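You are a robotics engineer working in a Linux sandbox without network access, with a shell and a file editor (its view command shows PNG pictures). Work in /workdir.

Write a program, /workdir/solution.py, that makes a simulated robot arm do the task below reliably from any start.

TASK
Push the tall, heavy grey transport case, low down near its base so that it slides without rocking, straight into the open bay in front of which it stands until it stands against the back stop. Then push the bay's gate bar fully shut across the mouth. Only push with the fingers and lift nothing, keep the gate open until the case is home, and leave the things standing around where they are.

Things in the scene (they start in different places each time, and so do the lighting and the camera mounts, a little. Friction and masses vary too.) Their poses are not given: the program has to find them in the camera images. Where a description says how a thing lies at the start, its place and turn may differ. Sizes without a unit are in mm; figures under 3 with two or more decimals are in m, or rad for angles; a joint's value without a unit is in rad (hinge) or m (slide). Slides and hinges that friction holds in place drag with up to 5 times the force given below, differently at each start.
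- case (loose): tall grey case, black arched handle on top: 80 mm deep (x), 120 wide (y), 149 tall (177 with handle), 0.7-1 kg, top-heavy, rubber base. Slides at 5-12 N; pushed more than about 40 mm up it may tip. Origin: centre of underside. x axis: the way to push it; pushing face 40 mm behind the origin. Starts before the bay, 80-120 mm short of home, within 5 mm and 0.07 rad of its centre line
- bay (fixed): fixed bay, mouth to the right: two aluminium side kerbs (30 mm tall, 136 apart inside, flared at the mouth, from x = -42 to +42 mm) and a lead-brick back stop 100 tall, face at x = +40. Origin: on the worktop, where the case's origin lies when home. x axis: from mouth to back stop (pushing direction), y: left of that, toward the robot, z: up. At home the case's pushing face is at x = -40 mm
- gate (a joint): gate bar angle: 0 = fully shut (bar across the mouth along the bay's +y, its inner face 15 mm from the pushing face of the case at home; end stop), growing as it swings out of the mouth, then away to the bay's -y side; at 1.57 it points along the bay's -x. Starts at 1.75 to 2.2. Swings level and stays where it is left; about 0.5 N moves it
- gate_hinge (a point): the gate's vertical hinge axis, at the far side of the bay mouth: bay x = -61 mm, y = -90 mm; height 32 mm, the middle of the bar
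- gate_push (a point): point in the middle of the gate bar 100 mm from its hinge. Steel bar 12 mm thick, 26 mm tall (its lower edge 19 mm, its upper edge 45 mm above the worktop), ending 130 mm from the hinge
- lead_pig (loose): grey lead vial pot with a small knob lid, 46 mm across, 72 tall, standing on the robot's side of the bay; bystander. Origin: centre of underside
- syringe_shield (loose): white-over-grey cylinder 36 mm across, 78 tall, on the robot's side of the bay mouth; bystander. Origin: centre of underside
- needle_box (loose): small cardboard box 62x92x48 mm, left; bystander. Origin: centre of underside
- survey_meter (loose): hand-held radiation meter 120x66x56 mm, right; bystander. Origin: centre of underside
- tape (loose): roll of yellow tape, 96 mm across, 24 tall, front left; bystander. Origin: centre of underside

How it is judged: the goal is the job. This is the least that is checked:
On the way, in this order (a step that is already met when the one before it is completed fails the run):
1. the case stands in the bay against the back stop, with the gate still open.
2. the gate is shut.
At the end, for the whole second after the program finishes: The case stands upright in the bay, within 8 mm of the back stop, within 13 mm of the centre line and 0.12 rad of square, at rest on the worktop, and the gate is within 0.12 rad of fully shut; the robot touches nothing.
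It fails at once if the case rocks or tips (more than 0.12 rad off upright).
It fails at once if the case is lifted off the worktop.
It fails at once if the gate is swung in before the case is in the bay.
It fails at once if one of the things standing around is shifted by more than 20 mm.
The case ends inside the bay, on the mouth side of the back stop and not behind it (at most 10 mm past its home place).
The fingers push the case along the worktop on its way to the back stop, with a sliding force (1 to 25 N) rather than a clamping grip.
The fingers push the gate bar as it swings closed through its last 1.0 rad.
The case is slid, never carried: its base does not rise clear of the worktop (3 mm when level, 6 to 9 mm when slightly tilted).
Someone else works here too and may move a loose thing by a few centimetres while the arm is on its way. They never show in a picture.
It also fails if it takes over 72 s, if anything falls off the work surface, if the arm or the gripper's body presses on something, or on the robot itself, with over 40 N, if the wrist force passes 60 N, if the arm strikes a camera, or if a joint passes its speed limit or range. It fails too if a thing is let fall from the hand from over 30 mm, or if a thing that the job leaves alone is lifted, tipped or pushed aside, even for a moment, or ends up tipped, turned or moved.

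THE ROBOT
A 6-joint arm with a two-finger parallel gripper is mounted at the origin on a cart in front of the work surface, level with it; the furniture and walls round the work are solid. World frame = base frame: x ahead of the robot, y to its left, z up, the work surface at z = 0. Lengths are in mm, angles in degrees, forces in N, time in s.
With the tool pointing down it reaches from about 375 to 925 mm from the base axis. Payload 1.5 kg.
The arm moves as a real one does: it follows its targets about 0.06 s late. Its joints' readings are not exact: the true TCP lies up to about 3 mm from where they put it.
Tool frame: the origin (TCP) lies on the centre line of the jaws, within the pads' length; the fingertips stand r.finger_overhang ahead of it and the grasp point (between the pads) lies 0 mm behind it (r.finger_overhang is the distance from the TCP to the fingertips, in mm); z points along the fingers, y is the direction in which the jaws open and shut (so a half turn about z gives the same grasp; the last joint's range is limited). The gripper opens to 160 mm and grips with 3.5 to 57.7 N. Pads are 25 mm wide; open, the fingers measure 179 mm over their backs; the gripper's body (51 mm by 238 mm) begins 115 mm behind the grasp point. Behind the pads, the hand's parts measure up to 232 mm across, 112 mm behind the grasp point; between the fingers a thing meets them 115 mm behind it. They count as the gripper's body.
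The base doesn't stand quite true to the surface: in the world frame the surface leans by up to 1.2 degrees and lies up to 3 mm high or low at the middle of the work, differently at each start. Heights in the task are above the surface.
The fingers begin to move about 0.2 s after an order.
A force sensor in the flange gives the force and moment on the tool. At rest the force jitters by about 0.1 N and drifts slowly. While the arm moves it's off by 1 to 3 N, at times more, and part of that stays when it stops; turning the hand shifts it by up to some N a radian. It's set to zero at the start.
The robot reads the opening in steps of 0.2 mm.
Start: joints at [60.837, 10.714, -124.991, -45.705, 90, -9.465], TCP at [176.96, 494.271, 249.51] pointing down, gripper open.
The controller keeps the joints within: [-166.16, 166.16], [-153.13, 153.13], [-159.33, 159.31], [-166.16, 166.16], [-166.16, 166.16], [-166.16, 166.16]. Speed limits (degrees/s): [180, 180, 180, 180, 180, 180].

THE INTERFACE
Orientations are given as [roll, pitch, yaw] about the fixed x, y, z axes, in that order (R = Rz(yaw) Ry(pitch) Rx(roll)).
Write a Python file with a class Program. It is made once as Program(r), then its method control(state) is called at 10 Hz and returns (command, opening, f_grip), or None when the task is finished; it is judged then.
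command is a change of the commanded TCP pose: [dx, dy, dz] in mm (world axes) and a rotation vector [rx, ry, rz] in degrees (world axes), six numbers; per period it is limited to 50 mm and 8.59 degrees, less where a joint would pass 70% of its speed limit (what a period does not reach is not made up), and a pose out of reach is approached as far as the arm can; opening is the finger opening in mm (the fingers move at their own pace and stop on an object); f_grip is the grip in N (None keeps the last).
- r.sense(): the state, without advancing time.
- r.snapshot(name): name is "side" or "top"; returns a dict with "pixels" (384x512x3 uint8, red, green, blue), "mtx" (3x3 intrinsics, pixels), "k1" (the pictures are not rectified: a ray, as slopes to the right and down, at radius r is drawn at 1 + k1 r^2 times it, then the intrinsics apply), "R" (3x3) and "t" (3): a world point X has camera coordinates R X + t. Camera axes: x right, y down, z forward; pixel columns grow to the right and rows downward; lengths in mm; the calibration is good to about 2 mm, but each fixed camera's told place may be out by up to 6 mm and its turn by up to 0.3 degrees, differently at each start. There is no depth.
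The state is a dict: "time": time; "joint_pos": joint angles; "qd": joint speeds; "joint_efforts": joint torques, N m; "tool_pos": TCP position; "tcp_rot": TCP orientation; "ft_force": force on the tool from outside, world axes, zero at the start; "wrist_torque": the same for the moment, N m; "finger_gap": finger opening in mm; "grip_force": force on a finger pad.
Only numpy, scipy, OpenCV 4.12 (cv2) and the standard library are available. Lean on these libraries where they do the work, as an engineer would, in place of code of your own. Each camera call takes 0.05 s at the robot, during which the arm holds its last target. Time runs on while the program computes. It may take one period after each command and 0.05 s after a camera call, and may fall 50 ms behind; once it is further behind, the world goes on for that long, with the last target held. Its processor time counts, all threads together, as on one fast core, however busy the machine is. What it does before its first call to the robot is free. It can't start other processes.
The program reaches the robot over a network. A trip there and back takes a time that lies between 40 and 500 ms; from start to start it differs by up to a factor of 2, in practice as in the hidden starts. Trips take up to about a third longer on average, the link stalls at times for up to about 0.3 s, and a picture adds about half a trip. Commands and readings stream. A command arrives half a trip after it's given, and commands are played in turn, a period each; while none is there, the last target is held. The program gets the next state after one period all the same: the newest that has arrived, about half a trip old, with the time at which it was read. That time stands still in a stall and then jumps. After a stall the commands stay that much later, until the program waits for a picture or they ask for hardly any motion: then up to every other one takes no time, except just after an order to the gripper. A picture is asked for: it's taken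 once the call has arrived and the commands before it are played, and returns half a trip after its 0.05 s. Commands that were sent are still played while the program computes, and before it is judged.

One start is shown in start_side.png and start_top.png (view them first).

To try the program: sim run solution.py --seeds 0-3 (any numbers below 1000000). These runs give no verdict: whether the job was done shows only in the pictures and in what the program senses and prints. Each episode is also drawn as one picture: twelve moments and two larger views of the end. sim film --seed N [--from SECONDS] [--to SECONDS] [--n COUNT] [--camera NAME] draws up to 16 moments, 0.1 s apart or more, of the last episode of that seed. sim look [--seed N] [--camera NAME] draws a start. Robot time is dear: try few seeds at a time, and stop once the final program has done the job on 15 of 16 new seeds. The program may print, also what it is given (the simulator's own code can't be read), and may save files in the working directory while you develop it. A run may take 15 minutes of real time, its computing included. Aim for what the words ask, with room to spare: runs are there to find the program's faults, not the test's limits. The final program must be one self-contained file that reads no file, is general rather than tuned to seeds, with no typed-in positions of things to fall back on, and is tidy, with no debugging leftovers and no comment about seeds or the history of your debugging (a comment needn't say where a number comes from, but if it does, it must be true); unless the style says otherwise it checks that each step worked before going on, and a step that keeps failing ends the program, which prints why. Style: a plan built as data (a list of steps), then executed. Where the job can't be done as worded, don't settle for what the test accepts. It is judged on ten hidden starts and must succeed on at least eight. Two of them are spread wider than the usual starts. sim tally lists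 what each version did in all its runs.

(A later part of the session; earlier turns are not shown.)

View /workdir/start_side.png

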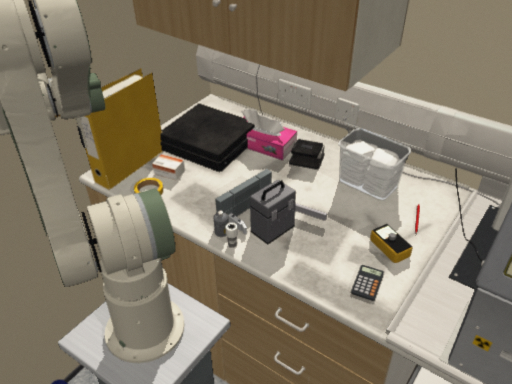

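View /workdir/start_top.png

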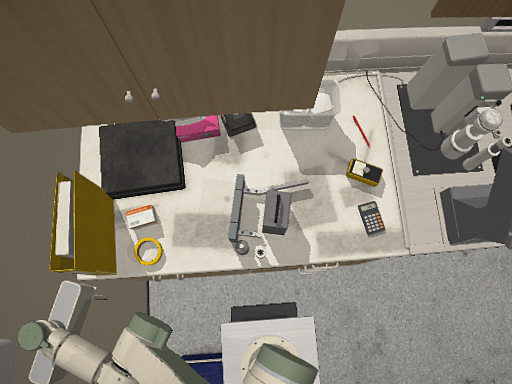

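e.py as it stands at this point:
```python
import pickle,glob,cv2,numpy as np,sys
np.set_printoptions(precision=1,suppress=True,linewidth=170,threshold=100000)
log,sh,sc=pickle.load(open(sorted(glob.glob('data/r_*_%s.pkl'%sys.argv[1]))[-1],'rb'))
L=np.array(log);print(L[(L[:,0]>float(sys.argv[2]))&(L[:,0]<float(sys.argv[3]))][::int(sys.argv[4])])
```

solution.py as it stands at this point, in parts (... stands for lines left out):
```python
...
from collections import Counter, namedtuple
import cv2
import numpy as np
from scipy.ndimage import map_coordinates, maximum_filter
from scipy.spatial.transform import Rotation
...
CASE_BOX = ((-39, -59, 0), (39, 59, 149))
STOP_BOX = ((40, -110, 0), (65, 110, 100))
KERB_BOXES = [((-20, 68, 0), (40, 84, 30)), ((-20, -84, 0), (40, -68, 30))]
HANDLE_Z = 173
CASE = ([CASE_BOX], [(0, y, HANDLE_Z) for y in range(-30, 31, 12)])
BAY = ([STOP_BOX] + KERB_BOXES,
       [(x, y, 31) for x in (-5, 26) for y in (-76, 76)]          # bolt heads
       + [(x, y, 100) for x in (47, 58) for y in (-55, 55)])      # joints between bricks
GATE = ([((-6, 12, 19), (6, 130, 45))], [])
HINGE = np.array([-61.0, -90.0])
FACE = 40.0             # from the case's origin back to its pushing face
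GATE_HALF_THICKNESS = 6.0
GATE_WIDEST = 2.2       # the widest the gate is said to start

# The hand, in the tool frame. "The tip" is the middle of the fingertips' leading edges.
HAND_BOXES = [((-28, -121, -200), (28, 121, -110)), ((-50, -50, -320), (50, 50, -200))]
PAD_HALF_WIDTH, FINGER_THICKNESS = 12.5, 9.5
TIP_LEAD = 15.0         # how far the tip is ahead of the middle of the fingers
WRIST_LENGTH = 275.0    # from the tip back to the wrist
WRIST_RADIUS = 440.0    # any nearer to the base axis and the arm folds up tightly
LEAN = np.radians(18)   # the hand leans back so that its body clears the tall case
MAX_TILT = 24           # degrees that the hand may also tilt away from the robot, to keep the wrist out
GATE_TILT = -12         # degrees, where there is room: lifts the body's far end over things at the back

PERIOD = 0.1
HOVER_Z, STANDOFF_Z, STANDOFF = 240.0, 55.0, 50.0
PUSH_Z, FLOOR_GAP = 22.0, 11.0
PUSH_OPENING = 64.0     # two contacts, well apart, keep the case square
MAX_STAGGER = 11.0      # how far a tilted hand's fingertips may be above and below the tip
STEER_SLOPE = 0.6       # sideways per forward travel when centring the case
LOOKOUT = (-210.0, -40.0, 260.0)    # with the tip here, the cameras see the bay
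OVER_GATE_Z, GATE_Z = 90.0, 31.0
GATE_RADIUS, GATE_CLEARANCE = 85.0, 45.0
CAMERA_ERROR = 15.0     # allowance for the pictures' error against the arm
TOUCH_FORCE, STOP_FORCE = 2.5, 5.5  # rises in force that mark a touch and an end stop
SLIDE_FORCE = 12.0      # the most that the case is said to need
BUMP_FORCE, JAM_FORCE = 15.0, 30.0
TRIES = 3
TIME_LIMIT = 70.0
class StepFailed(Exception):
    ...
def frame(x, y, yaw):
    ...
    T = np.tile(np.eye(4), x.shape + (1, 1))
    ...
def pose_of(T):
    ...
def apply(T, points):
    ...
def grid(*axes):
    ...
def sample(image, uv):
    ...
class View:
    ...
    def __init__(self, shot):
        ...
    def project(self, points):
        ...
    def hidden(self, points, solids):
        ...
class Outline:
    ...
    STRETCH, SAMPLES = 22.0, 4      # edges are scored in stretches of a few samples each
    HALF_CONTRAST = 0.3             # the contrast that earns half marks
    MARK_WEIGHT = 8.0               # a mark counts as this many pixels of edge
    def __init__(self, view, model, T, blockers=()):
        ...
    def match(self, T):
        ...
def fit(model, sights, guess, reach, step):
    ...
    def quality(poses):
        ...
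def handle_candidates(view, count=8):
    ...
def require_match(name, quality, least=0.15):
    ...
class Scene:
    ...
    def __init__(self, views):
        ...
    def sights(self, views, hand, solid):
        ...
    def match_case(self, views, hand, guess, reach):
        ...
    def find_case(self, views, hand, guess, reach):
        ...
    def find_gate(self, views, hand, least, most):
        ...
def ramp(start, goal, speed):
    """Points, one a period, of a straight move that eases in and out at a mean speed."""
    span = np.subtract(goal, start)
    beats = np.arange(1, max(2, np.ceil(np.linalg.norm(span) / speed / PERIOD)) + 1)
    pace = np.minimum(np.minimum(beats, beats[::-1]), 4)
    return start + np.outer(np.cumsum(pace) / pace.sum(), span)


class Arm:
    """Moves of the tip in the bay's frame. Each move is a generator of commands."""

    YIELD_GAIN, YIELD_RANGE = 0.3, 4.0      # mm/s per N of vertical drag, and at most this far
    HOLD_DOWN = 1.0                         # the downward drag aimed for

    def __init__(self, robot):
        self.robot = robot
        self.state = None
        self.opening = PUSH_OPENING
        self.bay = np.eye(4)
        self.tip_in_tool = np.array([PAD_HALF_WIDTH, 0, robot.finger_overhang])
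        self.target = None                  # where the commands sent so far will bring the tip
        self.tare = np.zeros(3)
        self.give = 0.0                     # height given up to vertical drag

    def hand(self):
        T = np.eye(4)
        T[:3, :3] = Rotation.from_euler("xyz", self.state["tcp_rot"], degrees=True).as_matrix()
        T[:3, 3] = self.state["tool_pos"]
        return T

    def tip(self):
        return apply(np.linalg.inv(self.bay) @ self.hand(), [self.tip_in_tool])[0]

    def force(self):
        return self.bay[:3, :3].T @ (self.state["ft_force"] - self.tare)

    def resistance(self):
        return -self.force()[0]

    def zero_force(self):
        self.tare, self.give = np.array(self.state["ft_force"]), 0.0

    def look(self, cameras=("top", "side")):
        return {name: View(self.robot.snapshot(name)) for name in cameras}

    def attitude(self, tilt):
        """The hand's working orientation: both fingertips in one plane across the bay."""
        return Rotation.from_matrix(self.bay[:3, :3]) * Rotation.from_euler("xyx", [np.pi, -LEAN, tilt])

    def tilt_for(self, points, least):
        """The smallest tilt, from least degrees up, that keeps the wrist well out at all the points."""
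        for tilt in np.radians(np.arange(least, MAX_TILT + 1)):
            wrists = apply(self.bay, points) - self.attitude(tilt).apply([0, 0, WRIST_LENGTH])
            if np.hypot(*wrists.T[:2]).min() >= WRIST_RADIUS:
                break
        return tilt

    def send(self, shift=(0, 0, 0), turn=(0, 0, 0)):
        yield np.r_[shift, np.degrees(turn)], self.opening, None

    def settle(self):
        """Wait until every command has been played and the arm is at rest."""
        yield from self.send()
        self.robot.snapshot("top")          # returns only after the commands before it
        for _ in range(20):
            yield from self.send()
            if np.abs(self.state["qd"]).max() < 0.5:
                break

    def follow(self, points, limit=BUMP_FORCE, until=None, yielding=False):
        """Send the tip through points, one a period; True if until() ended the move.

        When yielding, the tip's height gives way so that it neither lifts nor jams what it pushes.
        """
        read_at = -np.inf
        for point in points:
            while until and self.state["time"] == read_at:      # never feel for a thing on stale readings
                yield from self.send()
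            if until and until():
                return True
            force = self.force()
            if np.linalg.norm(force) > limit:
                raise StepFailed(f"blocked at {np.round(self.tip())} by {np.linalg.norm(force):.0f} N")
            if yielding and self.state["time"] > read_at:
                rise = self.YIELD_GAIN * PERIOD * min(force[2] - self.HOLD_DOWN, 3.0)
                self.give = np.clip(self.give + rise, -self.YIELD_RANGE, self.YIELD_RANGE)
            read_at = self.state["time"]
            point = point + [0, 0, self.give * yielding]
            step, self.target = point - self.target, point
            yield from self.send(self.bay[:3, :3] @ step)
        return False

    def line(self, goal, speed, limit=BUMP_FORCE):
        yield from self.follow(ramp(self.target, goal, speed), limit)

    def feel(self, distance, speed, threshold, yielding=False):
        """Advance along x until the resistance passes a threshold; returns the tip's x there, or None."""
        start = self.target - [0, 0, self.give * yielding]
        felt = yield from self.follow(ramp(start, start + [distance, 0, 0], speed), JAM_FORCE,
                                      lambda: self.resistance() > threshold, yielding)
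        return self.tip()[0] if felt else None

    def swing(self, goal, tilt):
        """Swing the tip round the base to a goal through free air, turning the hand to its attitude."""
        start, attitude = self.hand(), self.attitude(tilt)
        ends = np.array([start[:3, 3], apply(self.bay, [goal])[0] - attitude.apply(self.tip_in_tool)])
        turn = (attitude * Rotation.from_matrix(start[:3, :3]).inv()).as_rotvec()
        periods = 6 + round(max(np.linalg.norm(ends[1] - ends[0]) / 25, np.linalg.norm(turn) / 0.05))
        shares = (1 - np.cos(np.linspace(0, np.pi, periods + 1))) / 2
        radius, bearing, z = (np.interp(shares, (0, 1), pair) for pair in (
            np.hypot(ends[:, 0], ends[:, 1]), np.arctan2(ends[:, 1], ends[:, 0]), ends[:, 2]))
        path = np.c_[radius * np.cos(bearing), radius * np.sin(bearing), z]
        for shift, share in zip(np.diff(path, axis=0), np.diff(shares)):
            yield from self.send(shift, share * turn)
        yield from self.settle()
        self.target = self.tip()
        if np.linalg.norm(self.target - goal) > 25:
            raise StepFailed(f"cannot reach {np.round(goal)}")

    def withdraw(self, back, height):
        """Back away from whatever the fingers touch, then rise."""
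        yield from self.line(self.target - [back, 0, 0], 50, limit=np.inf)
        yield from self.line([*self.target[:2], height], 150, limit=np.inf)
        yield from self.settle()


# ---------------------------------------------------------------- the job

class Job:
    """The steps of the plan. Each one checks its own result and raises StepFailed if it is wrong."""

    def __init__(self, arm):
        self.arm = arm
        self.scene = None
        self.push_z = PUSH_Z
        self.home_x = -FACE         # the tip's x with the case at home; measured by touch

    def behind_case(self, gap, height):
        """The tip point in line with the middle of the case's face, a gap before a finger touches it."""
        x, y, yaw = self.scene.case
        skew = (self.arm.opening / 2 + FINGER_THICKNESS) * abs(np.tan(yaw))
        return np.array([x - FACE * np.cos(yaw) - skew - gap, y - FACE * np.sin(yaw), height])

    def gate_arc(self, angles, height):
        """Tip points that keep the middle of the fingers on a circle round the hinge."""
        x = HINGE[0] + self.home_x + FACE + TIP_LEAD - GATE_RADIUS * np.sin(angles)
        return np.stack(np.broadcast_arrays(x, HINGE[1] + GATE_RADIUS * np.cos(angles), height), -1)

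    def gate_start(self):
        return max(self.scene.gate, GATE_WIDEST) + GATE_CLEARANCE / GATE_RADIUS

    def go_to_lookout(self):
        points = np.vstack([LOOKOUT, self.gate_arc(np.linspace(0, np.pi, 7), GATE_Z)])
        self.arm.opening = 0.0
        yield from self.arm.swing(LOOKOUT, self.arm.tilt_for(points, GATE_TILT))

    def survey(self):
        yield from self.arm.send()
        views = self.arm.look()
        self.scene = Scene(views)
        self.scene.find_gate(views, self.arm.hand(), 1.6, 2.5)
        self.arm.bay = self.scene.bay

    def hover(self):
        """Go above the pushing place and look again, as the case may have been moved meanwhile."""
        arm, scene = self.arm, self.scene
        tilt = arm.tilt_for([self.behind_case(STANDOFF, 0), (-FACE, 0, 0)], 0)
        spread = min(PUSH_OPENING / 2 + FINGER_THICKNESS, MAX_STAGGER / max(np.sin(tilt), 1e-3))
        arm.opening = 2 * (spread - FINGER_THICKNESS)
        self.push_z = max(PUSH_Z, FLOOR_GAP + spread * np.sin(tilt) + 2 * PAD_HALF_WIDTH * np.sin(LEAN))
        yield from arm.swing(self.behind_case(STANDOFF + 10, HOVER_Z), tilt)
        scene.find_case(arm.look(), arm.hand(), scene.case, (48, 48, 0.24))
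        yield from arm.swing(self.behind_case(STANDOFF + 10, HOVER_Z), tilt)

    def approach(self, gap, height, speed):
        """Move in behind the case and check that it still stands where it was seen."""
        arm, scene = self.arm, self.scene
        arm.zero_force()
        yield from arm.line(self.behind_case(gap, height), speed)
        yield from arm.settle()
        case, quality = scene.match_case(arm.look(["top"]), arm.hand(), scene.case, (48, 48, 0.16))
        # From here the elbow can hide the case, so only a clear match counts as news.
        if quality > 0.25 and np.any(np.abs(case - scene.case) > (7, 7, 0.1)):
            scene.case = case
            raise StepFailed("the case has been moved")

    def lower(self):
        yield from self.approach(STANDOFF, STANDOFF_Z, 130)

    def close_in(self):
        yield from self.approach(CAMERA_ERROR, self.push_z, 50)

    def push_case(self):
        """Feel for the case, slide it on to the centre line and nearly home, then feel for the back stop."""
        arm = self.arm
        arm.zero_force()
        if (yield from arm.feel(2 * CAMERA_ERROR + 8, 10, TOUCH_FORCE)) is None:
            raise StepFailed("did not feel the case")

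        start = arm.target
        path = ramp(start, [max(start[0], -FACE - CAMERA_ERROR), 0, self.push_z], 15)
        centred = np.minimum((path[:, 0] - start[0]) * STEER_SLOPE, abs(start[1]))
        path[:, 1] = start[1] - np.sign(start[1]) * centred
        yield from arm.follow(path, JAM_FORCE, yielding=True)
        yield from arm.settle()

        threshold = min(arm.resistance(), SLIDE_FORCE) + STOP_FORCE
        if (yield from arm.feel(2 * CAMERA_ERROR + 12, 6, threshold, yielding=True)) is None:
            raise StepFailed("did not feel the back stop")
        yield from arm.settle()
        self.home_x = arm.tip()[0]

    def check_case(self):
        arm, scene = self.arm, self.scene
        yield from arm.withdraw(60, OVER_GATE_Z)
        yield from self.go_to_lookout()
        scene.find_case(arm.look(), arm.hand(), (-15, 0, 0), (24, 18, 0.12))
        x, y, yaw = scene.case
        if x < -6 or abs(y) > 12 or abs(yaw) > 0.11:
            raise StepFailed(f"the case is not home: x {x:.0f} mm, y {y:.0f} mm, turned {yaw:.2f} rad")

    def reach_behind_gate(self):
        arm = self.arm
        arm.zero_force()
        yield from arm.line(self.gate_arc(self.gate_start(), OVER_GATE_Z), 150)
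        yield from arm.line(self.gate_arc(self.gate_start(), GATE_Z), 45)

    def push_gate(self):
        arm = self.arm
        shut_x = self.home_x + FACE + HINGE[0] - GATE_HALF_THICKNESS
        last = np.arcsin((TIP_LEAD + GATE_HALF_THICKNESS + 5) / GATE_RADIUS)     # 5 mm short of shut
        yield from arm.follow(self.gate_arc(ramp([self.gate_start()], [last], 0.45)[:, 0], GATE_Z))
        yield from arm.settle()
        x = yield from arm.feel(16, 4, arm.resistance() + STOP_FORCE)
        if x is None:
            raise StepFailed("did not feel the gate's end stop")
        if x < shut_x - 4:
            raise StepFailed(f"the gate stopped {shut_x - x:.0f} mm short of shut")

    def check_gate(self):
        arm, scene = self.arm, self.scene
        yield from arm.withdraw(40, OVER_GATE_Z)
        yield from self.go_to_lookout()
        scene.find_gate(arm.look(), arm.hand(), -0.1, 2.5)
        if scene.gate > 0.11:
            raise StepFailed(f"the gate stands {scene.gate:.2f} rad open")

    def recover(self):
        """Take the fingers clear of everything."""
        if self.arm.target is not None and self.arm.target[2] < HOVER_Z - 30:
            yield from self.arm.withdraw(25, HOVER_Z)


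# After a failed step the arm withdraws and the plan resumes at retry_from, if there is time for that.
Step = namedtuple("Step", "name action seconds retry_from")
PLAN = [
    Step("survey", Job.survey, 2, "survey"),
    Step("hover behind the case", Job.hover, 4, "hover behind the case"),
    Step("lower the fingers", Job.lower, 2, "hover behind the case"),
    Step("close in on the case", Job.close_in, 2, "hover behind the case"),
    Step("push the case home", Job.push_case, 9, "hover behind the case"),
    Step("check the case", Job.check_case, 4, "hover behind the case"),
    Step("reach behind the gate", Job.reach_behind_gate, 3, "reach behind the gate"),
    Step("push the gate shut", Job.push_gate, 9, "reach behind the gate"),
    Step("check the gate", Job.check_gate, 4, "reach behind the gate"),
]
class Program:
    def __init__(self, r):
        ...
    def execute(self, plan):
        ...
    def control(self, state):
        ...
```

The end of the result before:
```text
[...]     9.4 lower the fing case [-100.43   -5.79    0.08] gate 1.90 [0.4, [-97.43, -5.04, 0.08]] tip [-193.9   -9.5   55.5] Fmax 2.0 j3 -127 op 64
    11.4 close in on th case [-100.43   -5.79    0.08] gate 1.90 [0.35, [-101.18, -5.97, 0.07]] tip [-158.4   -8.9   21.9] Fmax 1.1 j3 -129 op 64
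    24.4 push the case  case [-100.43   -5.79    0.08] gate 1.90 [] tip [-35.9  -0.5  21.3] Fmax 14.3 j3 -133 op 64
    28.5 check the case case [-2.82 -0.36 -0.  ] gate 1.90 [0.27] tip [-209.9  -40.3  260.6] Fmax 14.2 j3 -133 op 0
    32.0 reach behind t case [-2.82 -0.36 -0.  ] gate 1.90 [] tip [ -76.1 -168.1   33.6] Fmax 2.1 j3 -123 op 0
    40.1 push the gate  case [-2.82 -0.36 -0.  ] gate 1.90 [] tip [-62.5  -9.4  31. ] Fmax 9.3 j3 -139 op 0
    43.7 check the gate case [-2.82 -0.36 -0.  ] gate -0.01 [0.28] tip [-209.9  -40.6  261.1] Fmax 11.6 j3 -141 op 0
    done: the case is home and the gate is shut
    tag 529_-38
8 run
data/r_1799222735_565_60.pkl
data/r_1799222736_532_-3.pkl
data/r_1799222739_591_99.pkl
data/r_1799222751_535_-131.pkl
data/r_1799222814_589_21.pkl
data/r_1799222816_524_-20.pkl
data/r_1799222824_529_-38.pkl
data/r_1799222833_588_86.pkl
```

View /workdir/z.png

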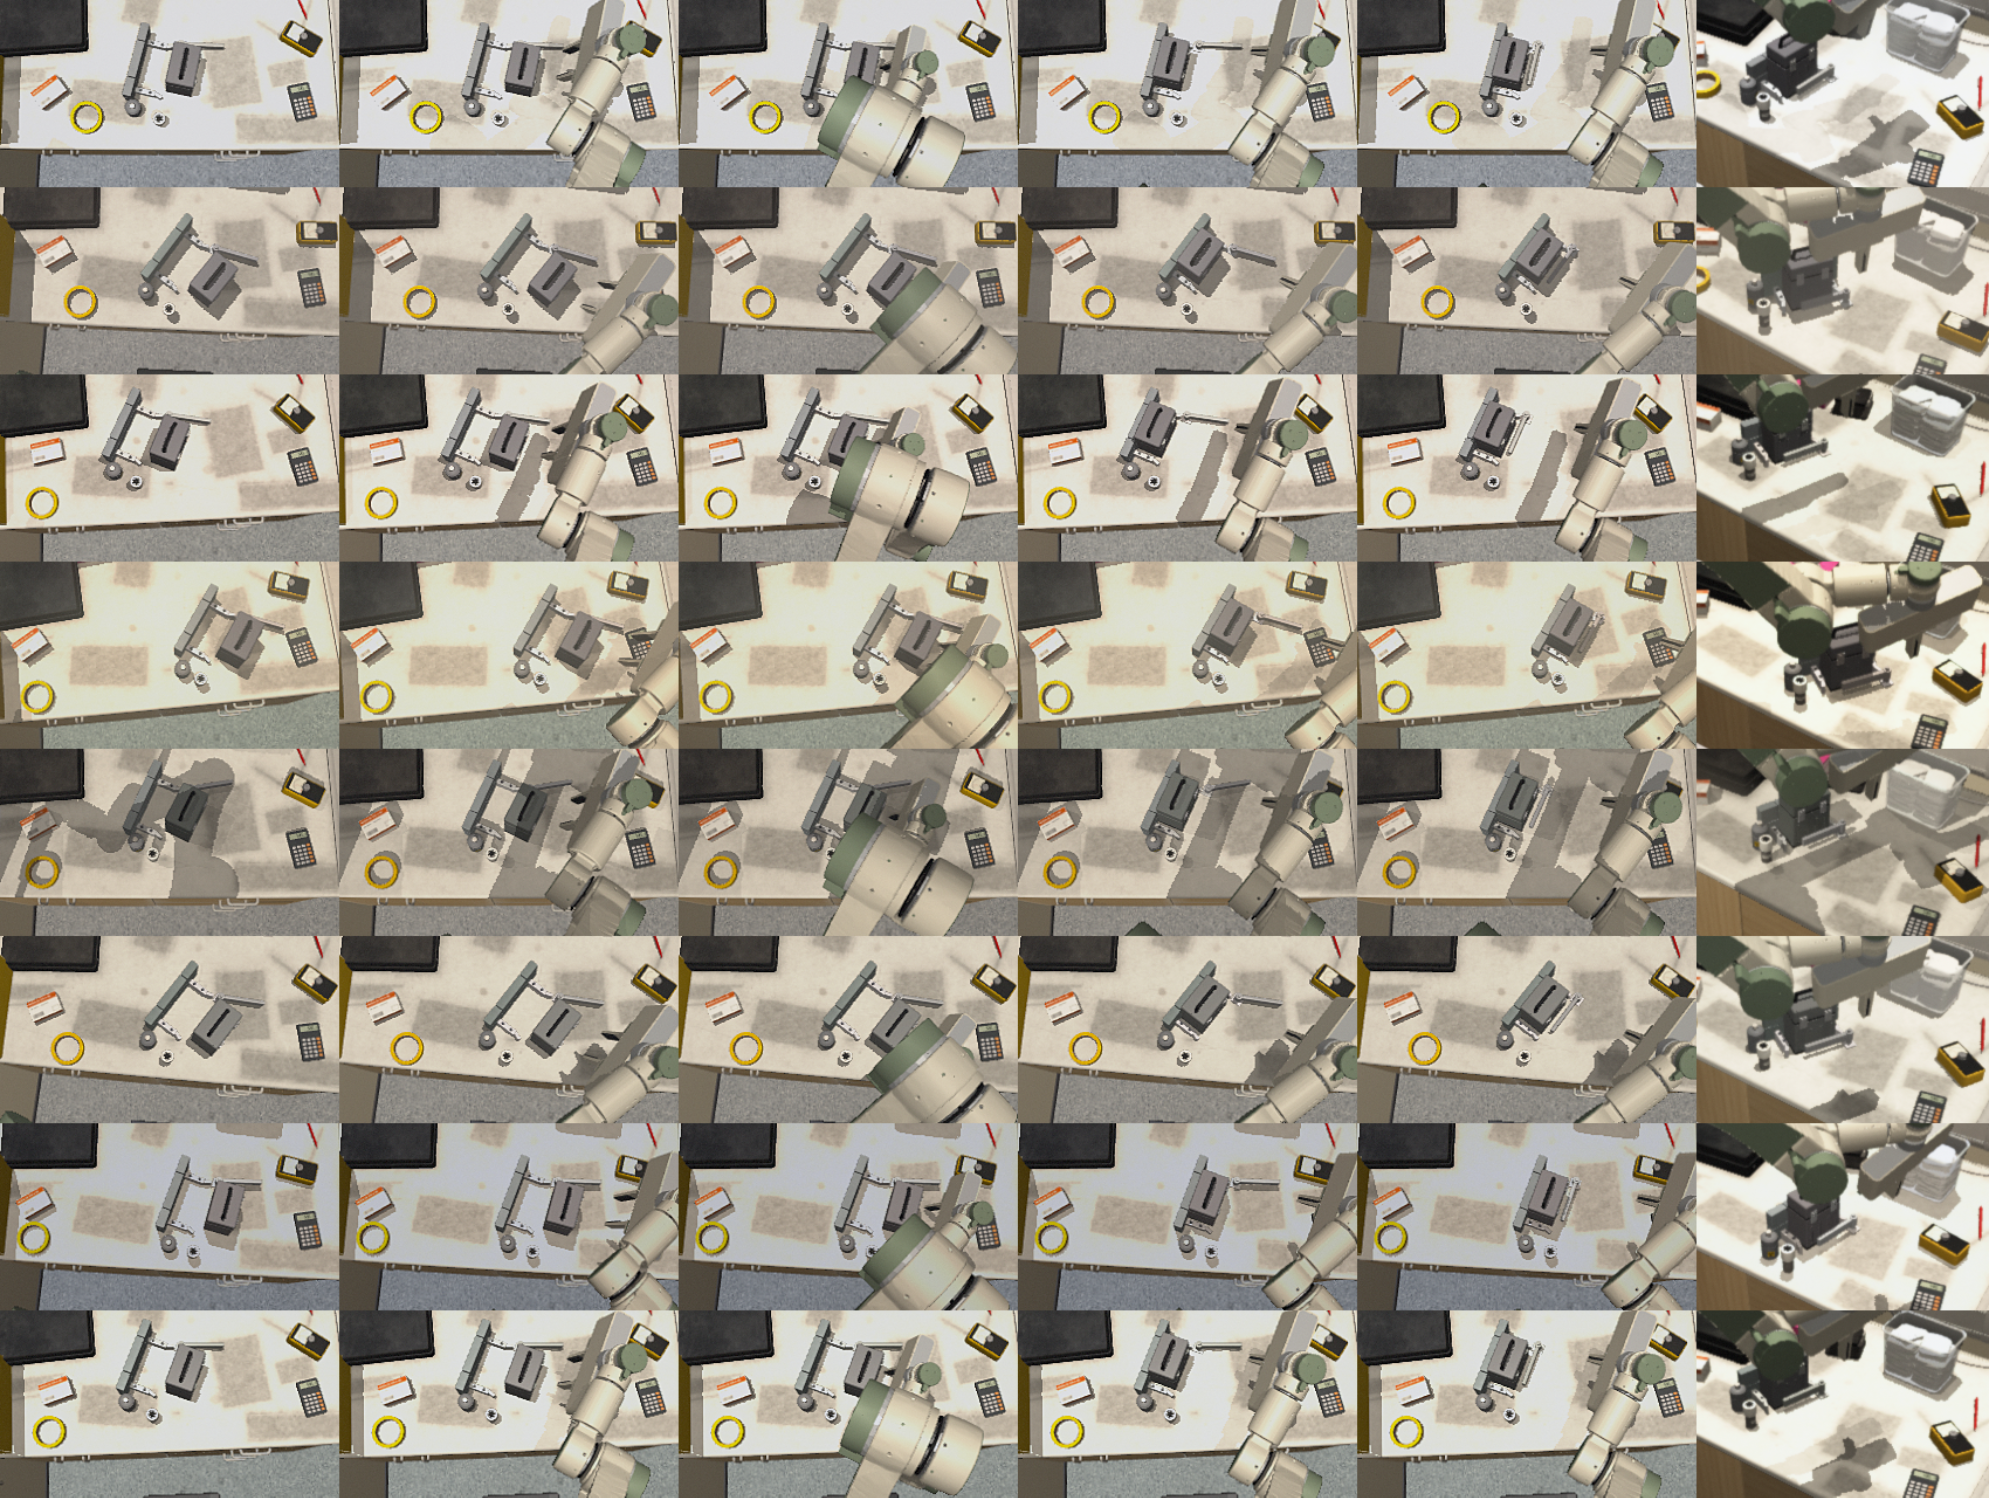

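```bash
cd /workdir; cat > ov.py <<'E'
import pickle,glob,cv2,numpy as np,sys
T=[]
for f in sorted(glob.glob('data/r_*'))[-int(sys.argv[1]):]:
    log,sh,sc=pickle.load(open(f,'rb'))
    a,b=[s[0]['top']['pixels'][135:300,110:400].mean(2).astype('u1') for s in(sh[0],sh[-1])]
    T.append(np.dstack([b,b,a]))
cv2.imwrite('z.png',cv2.resize(cv2.vconcat([cv2.hconcat(T[i:i+4]) for i in range(0,len(T),4)]),None,fx=1.7,fy=1.7))
E
python3 ov.py 16
python3 - <<'E'
s=open('solution.py').read()
def rep(a,b):
    global s
    assert s.count(a)==1,a
    s=s.replace(a,b)
rep("""        # From here the elbow can hide the case, so only a clear match counts as news.
        if quality > 0.25 and np.any(np.abs(case - scene.case) > (7, 7, 0.1)):
            scene.case = case
            raise StepFailed("the case has been moved")""","""        # From here the elbow can hide the case, so only a clear match counts, and only once.
        if quality > CLEAR_MATCH and not self.looked_again and np.any(np.abs(case - scene.case) > (7, 7, 0.1)):
            self.looked_again = True
            raise StepFailed("the case seems to have been moved")""")
rep("        self.push_z = PUSH_Z\n","        self.push_z = PUSH_Z\n        self.looked_again = False\n")
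rep("TRIES = 3\n","CLEAR_MATCH = 0.25\nTRIES = 3\n")
open('solution.py','w').write(s)
E
cat > inj.py <<'E'

_close=Job.close_in;_cg=Job.push_gate;_cc=Job.check_case
def close_in(job):
    a=job.arm
    if not hasattr(job,'shoved') and job.scene.case[0]<-100:
        job.shoved=1
        yield from _close(job)
        yield from a.feel(38,10,2.5)
        yield from a.follow(ramp(a.target,a.target+[22,19,0],15),30,yielding=True)
        yield from a.line(a.target-[30,0,0],50,np.inf)
    yield from _close(job)
def check_case(job):
    yield from _cc(job)
    if not hasattr(job,'shoved') and not hasattr(job,'c'):
        job.c=1;raise StepFailed('injected')
PLAN=[x._replace(action={_close:close_in,_cc:check_case}.get(x.action,x.action)) for x in PLAN]
E
cat solution.py inj.py devtail.py > dev2.py; sim run dev2.py --seeds 102-103 | cut -c1-170
```

View /workdir/z.png

```text
seed 102: ran (37.66 s, 5.18 s of it while the program computed)
  peaks (forces smoothed over 0.04 s; joint_speed as a share of its limit): {'wrist_N': 32.62, 'joint_speed': 0.29}
  printed:
    0.1 survey         case [-108.37    3.63   -0.03] gate 1.74 [0.32, 0.3] tip [228.2 574.2 234.3] Fmax 0.0 [532.74  -3.25   0.99]
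    7.6 hover behind t case [-108.37    4.2    -0.03] gate 1.74 [0.3] tip [-209.9    5.3  240. ] Fmax 0.9 j3 -137 op 64
    9.7 lower the fing case [-108.37    4.2    -0.03] gate 1.74 [0.32, [-108.37, 3.63, -0.03]] tip [-199.9    4.9   55.4] Fmax 2.0 j3 -148 op 64
    17.6 close in on th case [-108.37    4.2    -0.03] gate 1.74 [0.32, [-108.37, 3.63, -0.03], 0.32, [-86.98, 21.45, -0.03]] tip [-164.8    5.5   22.2] Fmax 6.7 j3 -150 
    close in on the case: the case seems to have been moved
    24.7 hover behind t case [-86.8   22.2   -0.03] gate 1.74 [0.32] tip [-187.8   23.5  240.2] Fmax 1.7 j3 -140 op 64
    26.7 lower the fing case [-86.8   22.2   -0.03] gate 1.74 [0.32, [-86.98, 21.45, -0.03]] tip [-178.4   22.6   55.3] Fmax 2.6 j3 -151 op 64
    28.8 close in on th case [-86.8   22.2   -0.03] gate 1.74 [0.32, [-86.41, 21.45, -0.03]] tip [-143.2   23.3   21.8] Fmax 1.7 j3 -151 op 64
    33.7 push the case  case [-86.8   22.2   -0.03] gate 1.74 [] tip [-110.1    0.5   21.8] Fmax 29.6 j3 -149 op 64
    push the case home: blocked at [-110.    1.   22.] by 31 N
    giving up: no time left to try again
    tag 532_-3
seed 103: ran (57.37 s, 3.71 s of it while the program computed)
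  peaks (forces smoothed over 0.04 s; joint_speed as a share of its limit): {'wrist_N': 22.59, 'joint_speed': 0.29}
  printed:
    0.1 survey         case [-88.56  -2.75   0.01] gate 1.76 [0.37, 0.42] tip [344.3 476.1 234.3] Fmax 0.0 [565.78  60.75   1.34]
    7.3 hover behind t case [-86.31  -2.57   0.02] gate 1.76 [0.41] tip [-187.1   -3.3  240.1] Fmax 0.6 j3 -120 op 64
    9.2 lower the fing case [-86.31  -2.57   0.02] gate 1.76 [0.37, [-88.56, -2.75, 0.0]] tip [-177.1   -3.8   55.4] Fmax 2.5 j3 -129 op 64
    11.0 close in on th case [-86.31  -2.57   0.02] gate 1.76 [0.28, [-87.81, -4.25, -0.01]] tip [-141.9   -3.2   21.9] Fmax 1.4 j3 -129 op 64
    20.5 push the case  case [-86.31  -2.57   0.02] gate 1.76 [] tip [-47.8   0.6  22.1] Fmax 14.6 j3 -130 op 64
    24.6 check the case case [-0.93  1.32  0.01] gate 1.76 [0.34] tip [-209.9  -40.5  260.8] Fmax 15.6 j3 -131 op 0
    check the case: injected
    29.2 hover behind t case [-1.29  0.96 -0.  ] gate 1.76 [0.4] tip [-101.4    1.   240.1] Fmax 2.7 j3 -124 op 64
    31.1 lower the fing case [-1.29  0.96 -0.  ] gate 1.76 [0.4, [-0.72, -0.54, -0.0]] tip [-91.5   0.5  55.4] Fmax 2.4 j3 -131 op 64
    33.0 close in on th case [-1.29  0.96 -0.  ] gate 1.76 [0.31, [-0.72, -3.9, -0.03]] tip [-56.2   1.1  21.8] Fmax 1.2 j3 -131 op 64
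    36.4 push the case  case [-1.29  0.96 -0.  ] gate 1.76 [] tip [-47.7   0.8  21.4] Fmax 22.6 j3 -130 op 64
    40.6 check the case case [-0.75  1.32  0.01] gate 1.76 [0.34] tip [-209.9  -40.4  260.7] Fmax 23.0 j3 -131 op 0
    44.2 reach behind t case [-0.75  1.32  0.01] gate 1.76 [] tip [ -88.  -169.7   41.1] Fmax 2.1 j3 -124 op 0
    52.0 push the gate  case [-0.75  1.32  0.01] gate 1.76 [] tip [-75.   -9.4  31. ] Fmax 9.6 j3 -136 op 0
    55.6 check the gate case [-0.75  1.32  0.01] gate -0.00 [0.28] tip [-209.9  -41.   261.2] Fmax 12.1 j3 -138 op 0
    done: the case is home and the gate is shut
    tag 565_60
seed 102 drawn, picture: /workdir/pics/film_44_102.png
seed 103 drawn, picture: /workdir/pics/film_44_103.png
2 run
```

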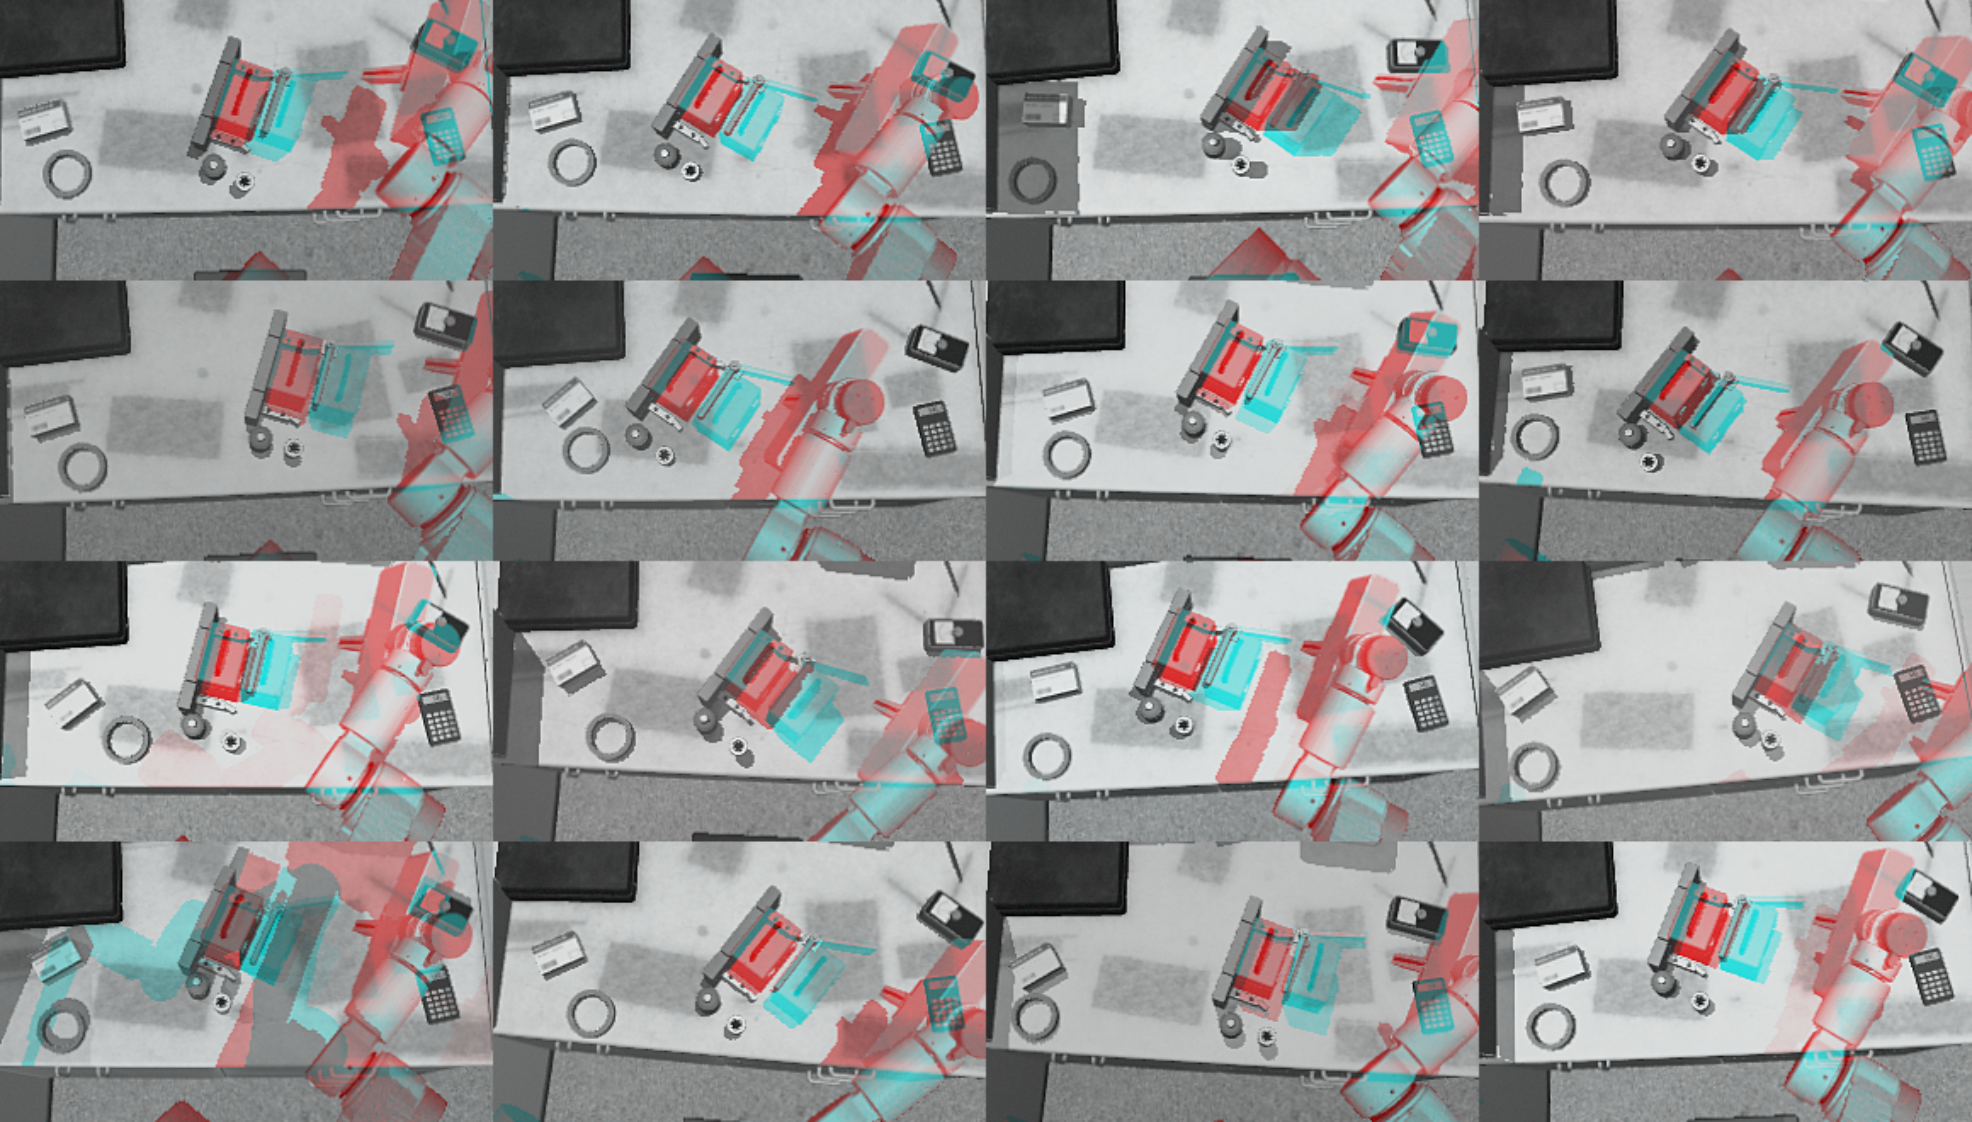

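```bash
cd /workdir; python3 e.py 532_-3 30 34.5 1
```

View /workdir/pics/film_44_102.png

```text
[[  30.1 -136.    23.4   22.  -139.    23.4   22.1    0.2    0.    -0.2 -149.1]
 [  30.1 -134.9   23.4   22.  -137.9   23.5   21.9    0.1    0.2   -0.3 -149. ]
 [  30.2 -133.8   23.4   22.  -136.7   23.5   21.9    0.1    0.2   -0.8 -149. ]
 [  30.4 -132.8   23.4   22.  -135.5   23.4   21.9    0.     0.3   -0.9 -148.9]
 [  30.5 -131.7   23.4   22.  -134.4   23.4   21.8   -0.2    0.4   -0.5 -148.9]
 [  30.6 -130.6   23.4   22.  -133.3   23.4   21.8   -0.     0.3   -0.3 -148.9]
 [  30.7 -129.5   23.4   22.  -132.3   23.4   21.8   -0.1    0.    -0.4 -148.8]
 [  30.8 -128.4   23.4   22.  -131.2   23.4   21.8    0.1    0.2   -0.5 -148.8]
 [  30.9 -127.3   23.4   22.  -130.2   23.4   21.8   -0.4    0.1   -0.7 -148.8]
 [  31.  -126.2   23.4   22.  -129.    23.4   21.8    0.1    0.5   -0.2 -148.7]
 [  31.1 -125.2   23.4   22.  -127.9   23.4   21.8    0.     0.4   -0.6 -148.7]
 [  31.2 -124.1   23.4   22.  -126.8   23.4   21.8    0.     0.2   -0.3 -148.7]
 [  31.3 -123.    23.4   22.  -125.8   23.4   21.8   -0.2   -0.1   -0.3 -148.6]
 [  31.4 -121.9   23.4   22.  -124.7   23.4   21.8   -0.2   -0.1   -0.5 -148.6]
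 [  31.5 -120.8   23.4   22.  -123.6   23.4   21.9    0.4    0.1   -0.5 -148.5]
 [  31.6 -119.7   23.4   22.  -123.    23.4   21.8   -1.1    0.6    0.3 -148.5]
 [  31.7 -119.3   23.2   22.  -122.8   23.3   21.7   -4.4    2.     2.6 -148.5]
 [  31.8 -118.6   22.8   22.1 -122.3   23.1   21.6   -6.6    1.7    3.4 -148.4]
 [  31.9 -117.5   22.1   22.2 -121.8   22.9   21.6   -6.7    1.8    3.1 -148.4]
 [  32.  -116.    21.2   22.3 -121.4   22.7   21.6   -7.     2.5    4.  -148.4]
 [  32.1 -114.5   20.3   22.4 -120.6   22.4   21.4   -7.9    3.3    6.  -148.3]
 [  32.2 -113.    19.4   22.5 -120.3   21.9   21.1  -10.9    5.     8.2 -148.1]
 [  32.3 -111.4   18.5   22.5 -119.9   21.2   20.9  -14.     6.3   11.2 -147.9]
 [  32.4 -109.9   17.6   22.6 -119.5   20.1   20.8  -15.2    5.9   11.  -147.7]
 [  32.5 -108.4   16.7   22.7 -118.9   18.8   20.9  -17.2    5.2   11.1 -147.5]
 [  32.6 -106.9   15.8   22.8 -118.4   17.3   20.9  -19.     4.5   11.3 -147.3]
 [  32.7 -105.4   14.9   22.9 -117.8   15.8   21.   -20.5    3.6   11.5 -147.1]
 [  32.8 -103.9   14.    23.  -117.2   14.3   21.   -21.4    1.9   10.8 -146.8]
 [  32.9 -102.4   13.1   23.1 -116.6   12.9   21.1  -22.5    1.    10.6 -146.6]
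 [  33.  -100.9   12.1   23.2 -115.9   11.4   21.2  -23.8    0.2    9.7 -146.4]
 [  33.1  -99.4   11.2   23.3 -115.2    9.8   21.3  -24.9   -2.1    8.5 -146.1]
 [  33.2  -97.9   10.3   23.4 -114.4    8.3   21.3  -25.5   -3.5    7.6 -145.8]
 [  33.3  -96.4    9.4   23.4 -113.7    6.9   21.4  -26.5   -4.7    6.4 -145.6]
 [  33.4  -94.9    8.5   23.5 -112.9    5.4   21.5  -27.3   -6.5    4.7 -145.4]
 [  33.5  -93.4    7.6   23.6 -112.     3.7   21.6  -27.5   -8.4    3.2 -145.1]
 [  33.6  -91.9    6.7   23.6 -111.     2.    21.7  -27.8  -10.     1.2 -144.8]
 [  33.7  -94.7    6.7   23.6 -110.1    0.5   21.8  -28.6  -12.2   -0.3 -144.6]
 [  33.8 -100.2    6.7   23.6 -109.2   -0.8   21.9  -29.6  -13.8   -0.7 -144.4]
 [  33.9 -108.5    6.7   23.6 -108.2   -2.3   22.5  -26.9  -14.7   -1.3 -144.2]
 [  34.  -114.1    6.7   23.6 -108.3   -2.2   23.2  -20.   -15.4   -3.7 -144.3]
 [  34.1 -116.9    6.7   23.6 -109.9    0.5   23.4  -11.3   -9.7   -4.6 -144.7]
 [  34.2 -116.9    6.7   28.1 -112.7    4.9   22.8   -2.6   -2.4   -3.3 -145.2]
 [  34.3 -116.9    6.7   37.1 -114.6    6.4   23.3   -0.1    0.5   -0.5 -145.5]
 [  34.4 -116.9    6.7   50.7 -116.5    7.8   23.7    0.     0.3   -2.  -145.6]
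 [  34.5 -116.9    6.7   68.7 -116.2    7.9   29.4    1.3    0.1   -1.8 -145.8]]
```

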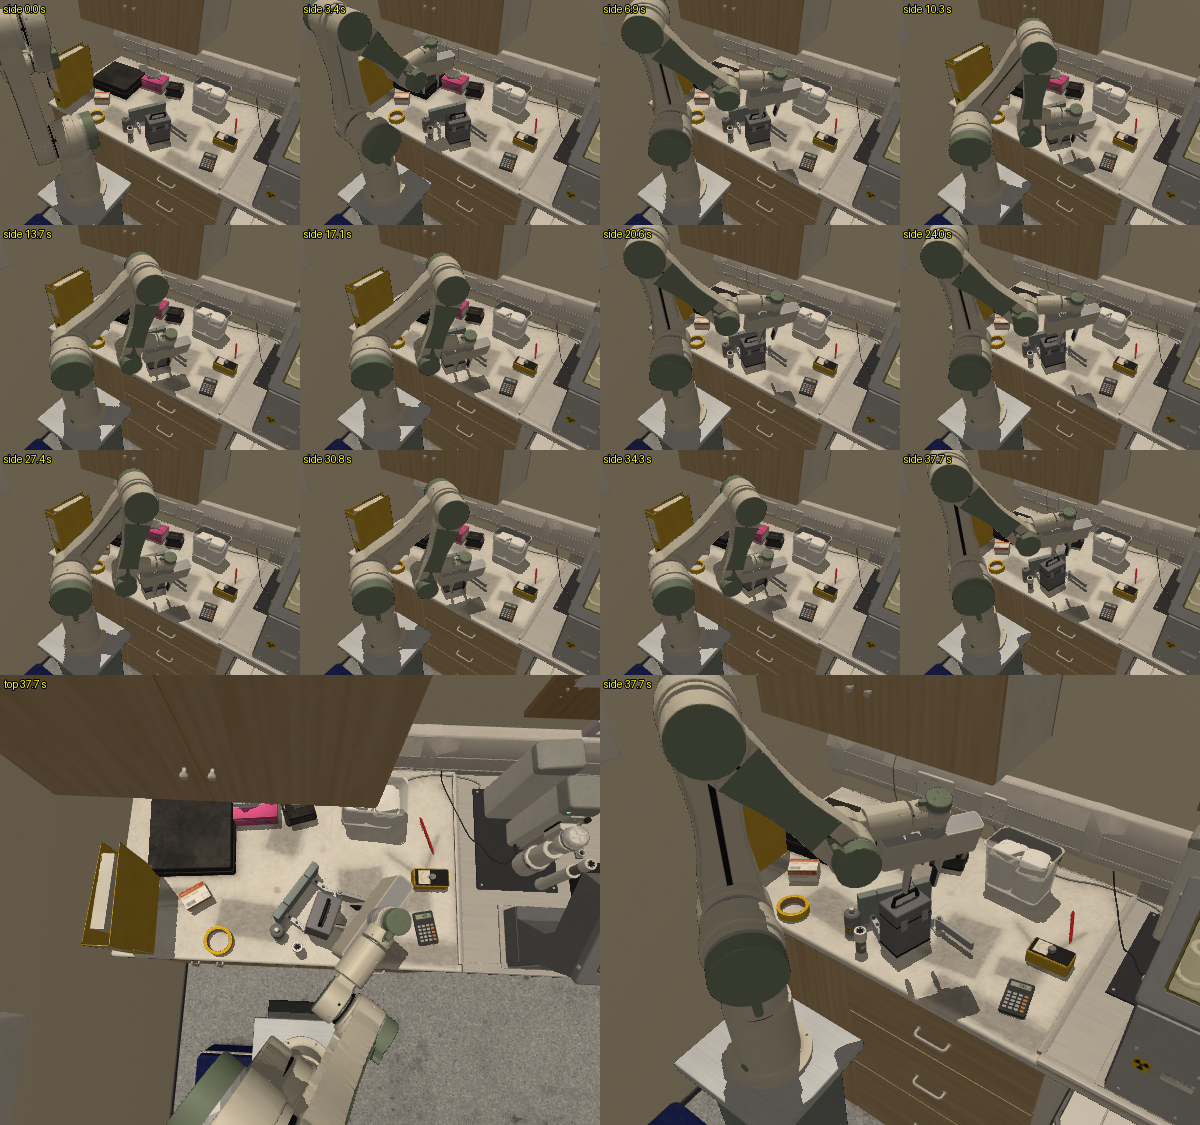

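```bash
cd /workdir; python3 - <<'E'
s=open('solution.py').read()
def rep(a,b):
    global s
    assert s.count(a)==1,a
    s=s.replace(a,b)
rep("STEER_SLOPE = 0.6       # sideways per forward travel when centring the case\n",
"STEER_ARM = 52.0        # the case is centred at a slope of (half the fingers' span) / STEER_ARM\n")
rep("HOVER_Z, STANDOFF_Z, STANDOFF = 240.0, 55.0, 50.0","HOVER_Z, OVER_CASE_Z, STANDOFF_Z, STANDOFF = 240.0, 215.0, 55.0, 50.0")
rep("GATE_HALF_THICKNESS = 6.0","""BAY_HALF_WIDTH = 68.0
# What the case's front must pass: (x, least and most y of the case there) for the hinge post and the kerbs' ends.
NARROWS = [(-71.0, -16.0, np.inf), (-42.0, -12.0, 12.0)]
GATE_HALF_THICKNESS = 6.0""")
rep("""        self.tip_in_tool = np.array([PAD_HALF_WIDTH, 0, robot.finger_overhang])
""","""        self.facing = 1                     # 1 to push into the bay, -1 to push out of it
""")
rep("""    def tip(self):""","""    def tip_in_tool(self):
        return np.array([self.facing * PAD_HALF_WIDTH, 0, self.robot.finger_overhang])

    def tip(self):""")
s=s.replace("[self.tip_in_tool]","[self.tip_in_tool()]").replace("apply(self.tip_in_tool)","apply(self.tip_in_tool())")
rep("return -self.force()[0]","return -self.facing * self.force()[0]")
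rep("""        return Rotation.from_matrix(self.bay[:3, :3]) * Rotation.from_euler("xyx", [np.pi, -LEAN, tilt])""",
"""        in_bay = Rotation.from_euler("xyx", [np.pi, -self.facing * LEAN, tilt])
        return Rotation.from_matrix(self.bay[:3, :3]) * in_bay""")
rep("start + [distance, 0, 0], speed)","start + [self.facing * distance, 0, 0], speed)")
rep("self.target - [back, 0, 0]","self.target - [self.facing * back, 0, 0]")
rep("""        skew = (self.arm.opening / 2 + FINGER_THICKNESS) * abs(np.tan(yaw))
        return np.array([x - FACE * np.cos(yaw) - skew - gap, y - FACE * np.sin(yaw), height])
""","""        back = FACE * np.cos(yaw) + self.half_span * abs(np.tan(yaw)) + gap
        return np.array([x - self.arm.facing * back, y - self.arm.facing * FACE * np.sin(yaw), height])

    def shape_hand(self, points):
        \"\"\"Choose the opening and the pushing height for work at these points; returns the hand's tilt.\"\"\"
        tilt = self.arm.tilt_for(points, 0)
        self.half_span = min(PUSH_OPENING / 2 + FINGER_THICKNESS, MAX_STAGGER / max(np.sin(tilt), 1e-3))
        self.push_z = max(PUSH_Z, FLOOR_GAP + self.half_span * np.sin(tilt) + 2 * PAD_HALF_WIDTH * np.sin(LEAN))
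        self.arm.opening = 2 * (self.half_span - FINGER_THICKNESS)
        return tilt

    def missing_run_up(self):
        \"\"\"How much further back the case would have to stand to be steered past the narrows.\"\"\"
        x, y, _ = self.scene.case
        misses = [(at, max(least - y, y - most)) for at, least, most in NARROWS]
        return max([x + FACE - at + miss * STEER_ARM / self.half_span for at, miss in misses if miss > 0], default=0)
""")
rep("        self.push_z = PUSH_Z\n","        self.push_z = PUSH_Z\n        self.half_span = PUSH_OPENING / 2 + FINGER_THICKNESS\n")
i=s.index("        tilt = arm.tilt_for([self.behind");j=s.index("        yield from arm.swing(self.behind")
s=s[:i]+"        arm.facing = 1\n        tilt = self.shape_hand([self.behind_case(STANDOFF, 0), (-FACE, 0, 0)])\n"+s[j:]
rep("    def approach(self","""    def make_room(self):
        \"\"\"If the case has been moved too far off line to be steered in, push it back out a little first.\"\"\"
        arm, distance = self.arm, self.missing_run_up()
        if distance <= 0:
            return
        arm.facing = -1
        tilt = self.shape_hand([self.behind_case(-distance, 0)])
        x, y, _ = self.behind_case(CAMERA_ERROR, 0)
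        room = BAY_HALF_WIDTH - self.half_span - 12
        y = np.clip(y, -room, room)
        yield from arm.swing((x, y, OVER_CASE_Z), tilt)
        arm.zero_force()
        yield from arm.line((x, y, OVER_CASE_Z / 2), 120)
        yield from arm.line((x, y, self.push_z), 70)
        yield from self.touch_case()
        yield from arm.follow(ramp(arm.target, arm.target - [distance + 12, 0, 0], 18), JAM_FORCE, yielding=True)
        yield from arm.withdraw(20, OVER_CASE_Z)
        yield from self.hover()
        if self.missing_run_up() > 0:
            raise StepFailed("the case is still too far off the bay's centre line")

    def touch_case(self):
        if (yield from self.arm.feel(2 * CAMERA_ERROR + 8, 10, TOUCH_FORCE)) is None:
            raise StepFailed("did not feel the case")

    def approach(self""")
rep("""        if (yield from arm.feel(2 * CAMERA_ERROR + 8, 10, TOUCH_FORCE)) is None:
            raise StepFailed("did not feel the case")

        start""","""        yield from self.touch_case()

        start""")
rep("* STEER_SLOPE,","* self.half_span / STEER_ARM,")
rep("""        yield from arm.line((x, y, self.push_z), 70)
""","""        yield from arm.line((x, y, self.push_z), 70)
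        yield from arm.settle()
        arm.zero_force()
""")
rep("""    Step("lower the""","""    Step("make room if need be", Job.make_room, 0, "hover behind the case"),
    Step("lower the""")
rep("HOVER_Z - 30","OVER_CASE_Z - 10")
open('solution.py','w').write(s)
E
cat > inj.py <<'E'

_close=Job.close_in;_hover=Job.hover
import os
def hover(job):
    a=job.arm
    yield from _hover(job)
    if not hasattr(job,'shoved'):
        job.shoved=1
        dy=27 if job.scene.case[1]>0 else -16
        yield from a.line(job.behind_case(12,job.push_z),130);yield from a.settle();a.zero_force()
        yield from a.feel(38,12,2.5)
        yield from a.follow(ramp(a.target,a.target+[abs(dy)*1.08,dy,0],22),30,yielding=True)
        yield from a.withdraw(25,HOVER_Z)
        yield from _hover(job)
        global TIME_LIMIT
PLAN=[x._replace(action={_hover:hover}.get(x.action,x.action)) for x in PLAN]
E
cat solution.py inj.py devtail.py > dev2.py; (sim run dev2.py --seeds 19;sim run dev2.py --seeds 105) | cut -c1-170
```

```text
seed 19: ran (71.11 s, 4.02 s of it while the program computed)
  peaks (forces smoothed over 0.04 s; joint_speed as a share of its limit): {'wrist_N': 24.96, 'joint_speed': 0.35}
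  printed:
    0.1 survey         case [-108.85    2.18    0.01] gate 1.91 [0.37, 0.39] tip [ 96.  526.4 234.3] Fmax 0.0 [562.44 129.74   0.98]
    18.6 hover behind t case [-85.03  26.    -0.01] gate 1.91 [0.39, 0.39] tip [-185.2   26.8  240.1] Fmax 25.2 j3 -150 op 64
    34.6 make room if n case [-113.71   25.61   -0.  ] gate 1.91 [0.38] tip [-213.9   25.8  239.8] Fmax 6.2 j3 -141 op 64
    36.6 lower the fing case [-113.71   25.61   -0.  ] gate 1.91 [0.32, [-113.32, 25.43, -0.0]] tip [-203.6   24.9   55.4] Fmax 6.9 j3 -149 op 64
    38.5 close in on th case [-113.71   25.61   -0.  ] gate 1.91 [0.16, [-113.71, 26.18, -0.02]] tip [-168.6   25.8   25.8] Fmax 1.2 j3 -149 op 64
    50.1 push the case  case [-113.71   25.61   -0.  ] gate 1.91 [] tip [-46.1  -0.7  26.1] Fmax 19.4 j3 -147 op 64
    54.5 check the case case [-1.68 -0.18 -0.02] gate 1.91 [0.31] tip [-209.6  -40.4  260.4] Fmax 21.5 j3 -140 op 0
    58.1 reach behind t case [-1.68 -0.18 -0.02] gate 1.91 [] tip [ -86.2 -168.2   34.9] Fmax 2.4 j3 -138 op 0
    65.8 push the gate  case [-1.68 -0.18 -0.02] gate 1.91 [] tip [-72.9  -9.5  31.3] Fmax 9.2 j3 -141 op 0
    69.4 check the gate case [-1.68 -0.18 -0.02] gate 0.00 [0.26] tip [-209.5  -40.6  261.1] Fmax 13.3 j3 -146 op 0
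    done: the case is home and the gate is shut
    tag 562_129
seed 19 drawn, picture: /workdir/pics/film_45_19.png
1 run
seed 105: ran (52.06 s, 3.11 s of it while the program computed)
  peaks (forces smoothed over 0.04 s; joint_speed as a share of its limit): {'wrist_N': 15.83, 'joint_speed': 0.3}
  printed:
    0.1 survey         case [-105.11   -4.46   -0.01] gate 1.94 [0.38, 0.43] tip [223.2 539.6 234.4] Fmax 0.0 [588.19  86.49   1.17]
    17.3 hover behind t case [-89.18 -15.71  -0.01] gate 1.94 [0.43, 0.43] tip [-189.   -15.3  239.7] Fmax 15.5 j3 -135 op 64
    17.3 make room if n case [-89.18 -15.71  -0.01] gate 1.94 [] tip [-189.   -15.3  239.7] Fmax 0.0 j3 0 op 64
    19.1 lower the fing case [-89.18 -15.71  -0.01] gate 1.94 [0.45, [-89.93, -15.89, -0.02]] tip [-179.7  -16.3   55.7] Fmax 1.8 j3 -133 op 64
    20.9 close in on th case [-89.18 -15.71  -0.01] gate 1.94 [0.39, [-89.36, -16.07, -0.01]] tip [-144.5  -15.5   22. ] Fmax 2.6 j3 -133 op 64
    31.6 push the case  case [-89.18 -15.71  -0.01] gate 1.94 [] tip [-43.5  -1.1  22.2] Fmax 16.0 j3 -133 op 64
    35.6 check the case case [-0.57 -1.32 -0.  ] gate 1.94 [0.3] tip [-209.8  -40.5  260.7] Fmax 16.3 j3 -135 op 0
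    39.1 reach behind t case [-0.57 -1.32 -0.  ] gate 1.94 [] tip [ -83.4 -168.1   32.8] Fmax 2.4 j3 -132 op 0
    46.9 push the gate  case [-0.57 -1.32 -0.  ] gate 1.94 [] tip [-69.9  -9.6  31.3] Fmax 7.6 j3 -136 op 0
    50.5 check the gate case [-0.57 -1.32 -0.  ] gate -0.03 [0.31] tip [-209.7  -40.5  260.8] Fmax 10.6 j3 -141 op 0
    done: the case is home and the gate is shut
    tag 588_86
seed 105 drawn, picture: /workdir/pics/film_46_105.png
1 run
```

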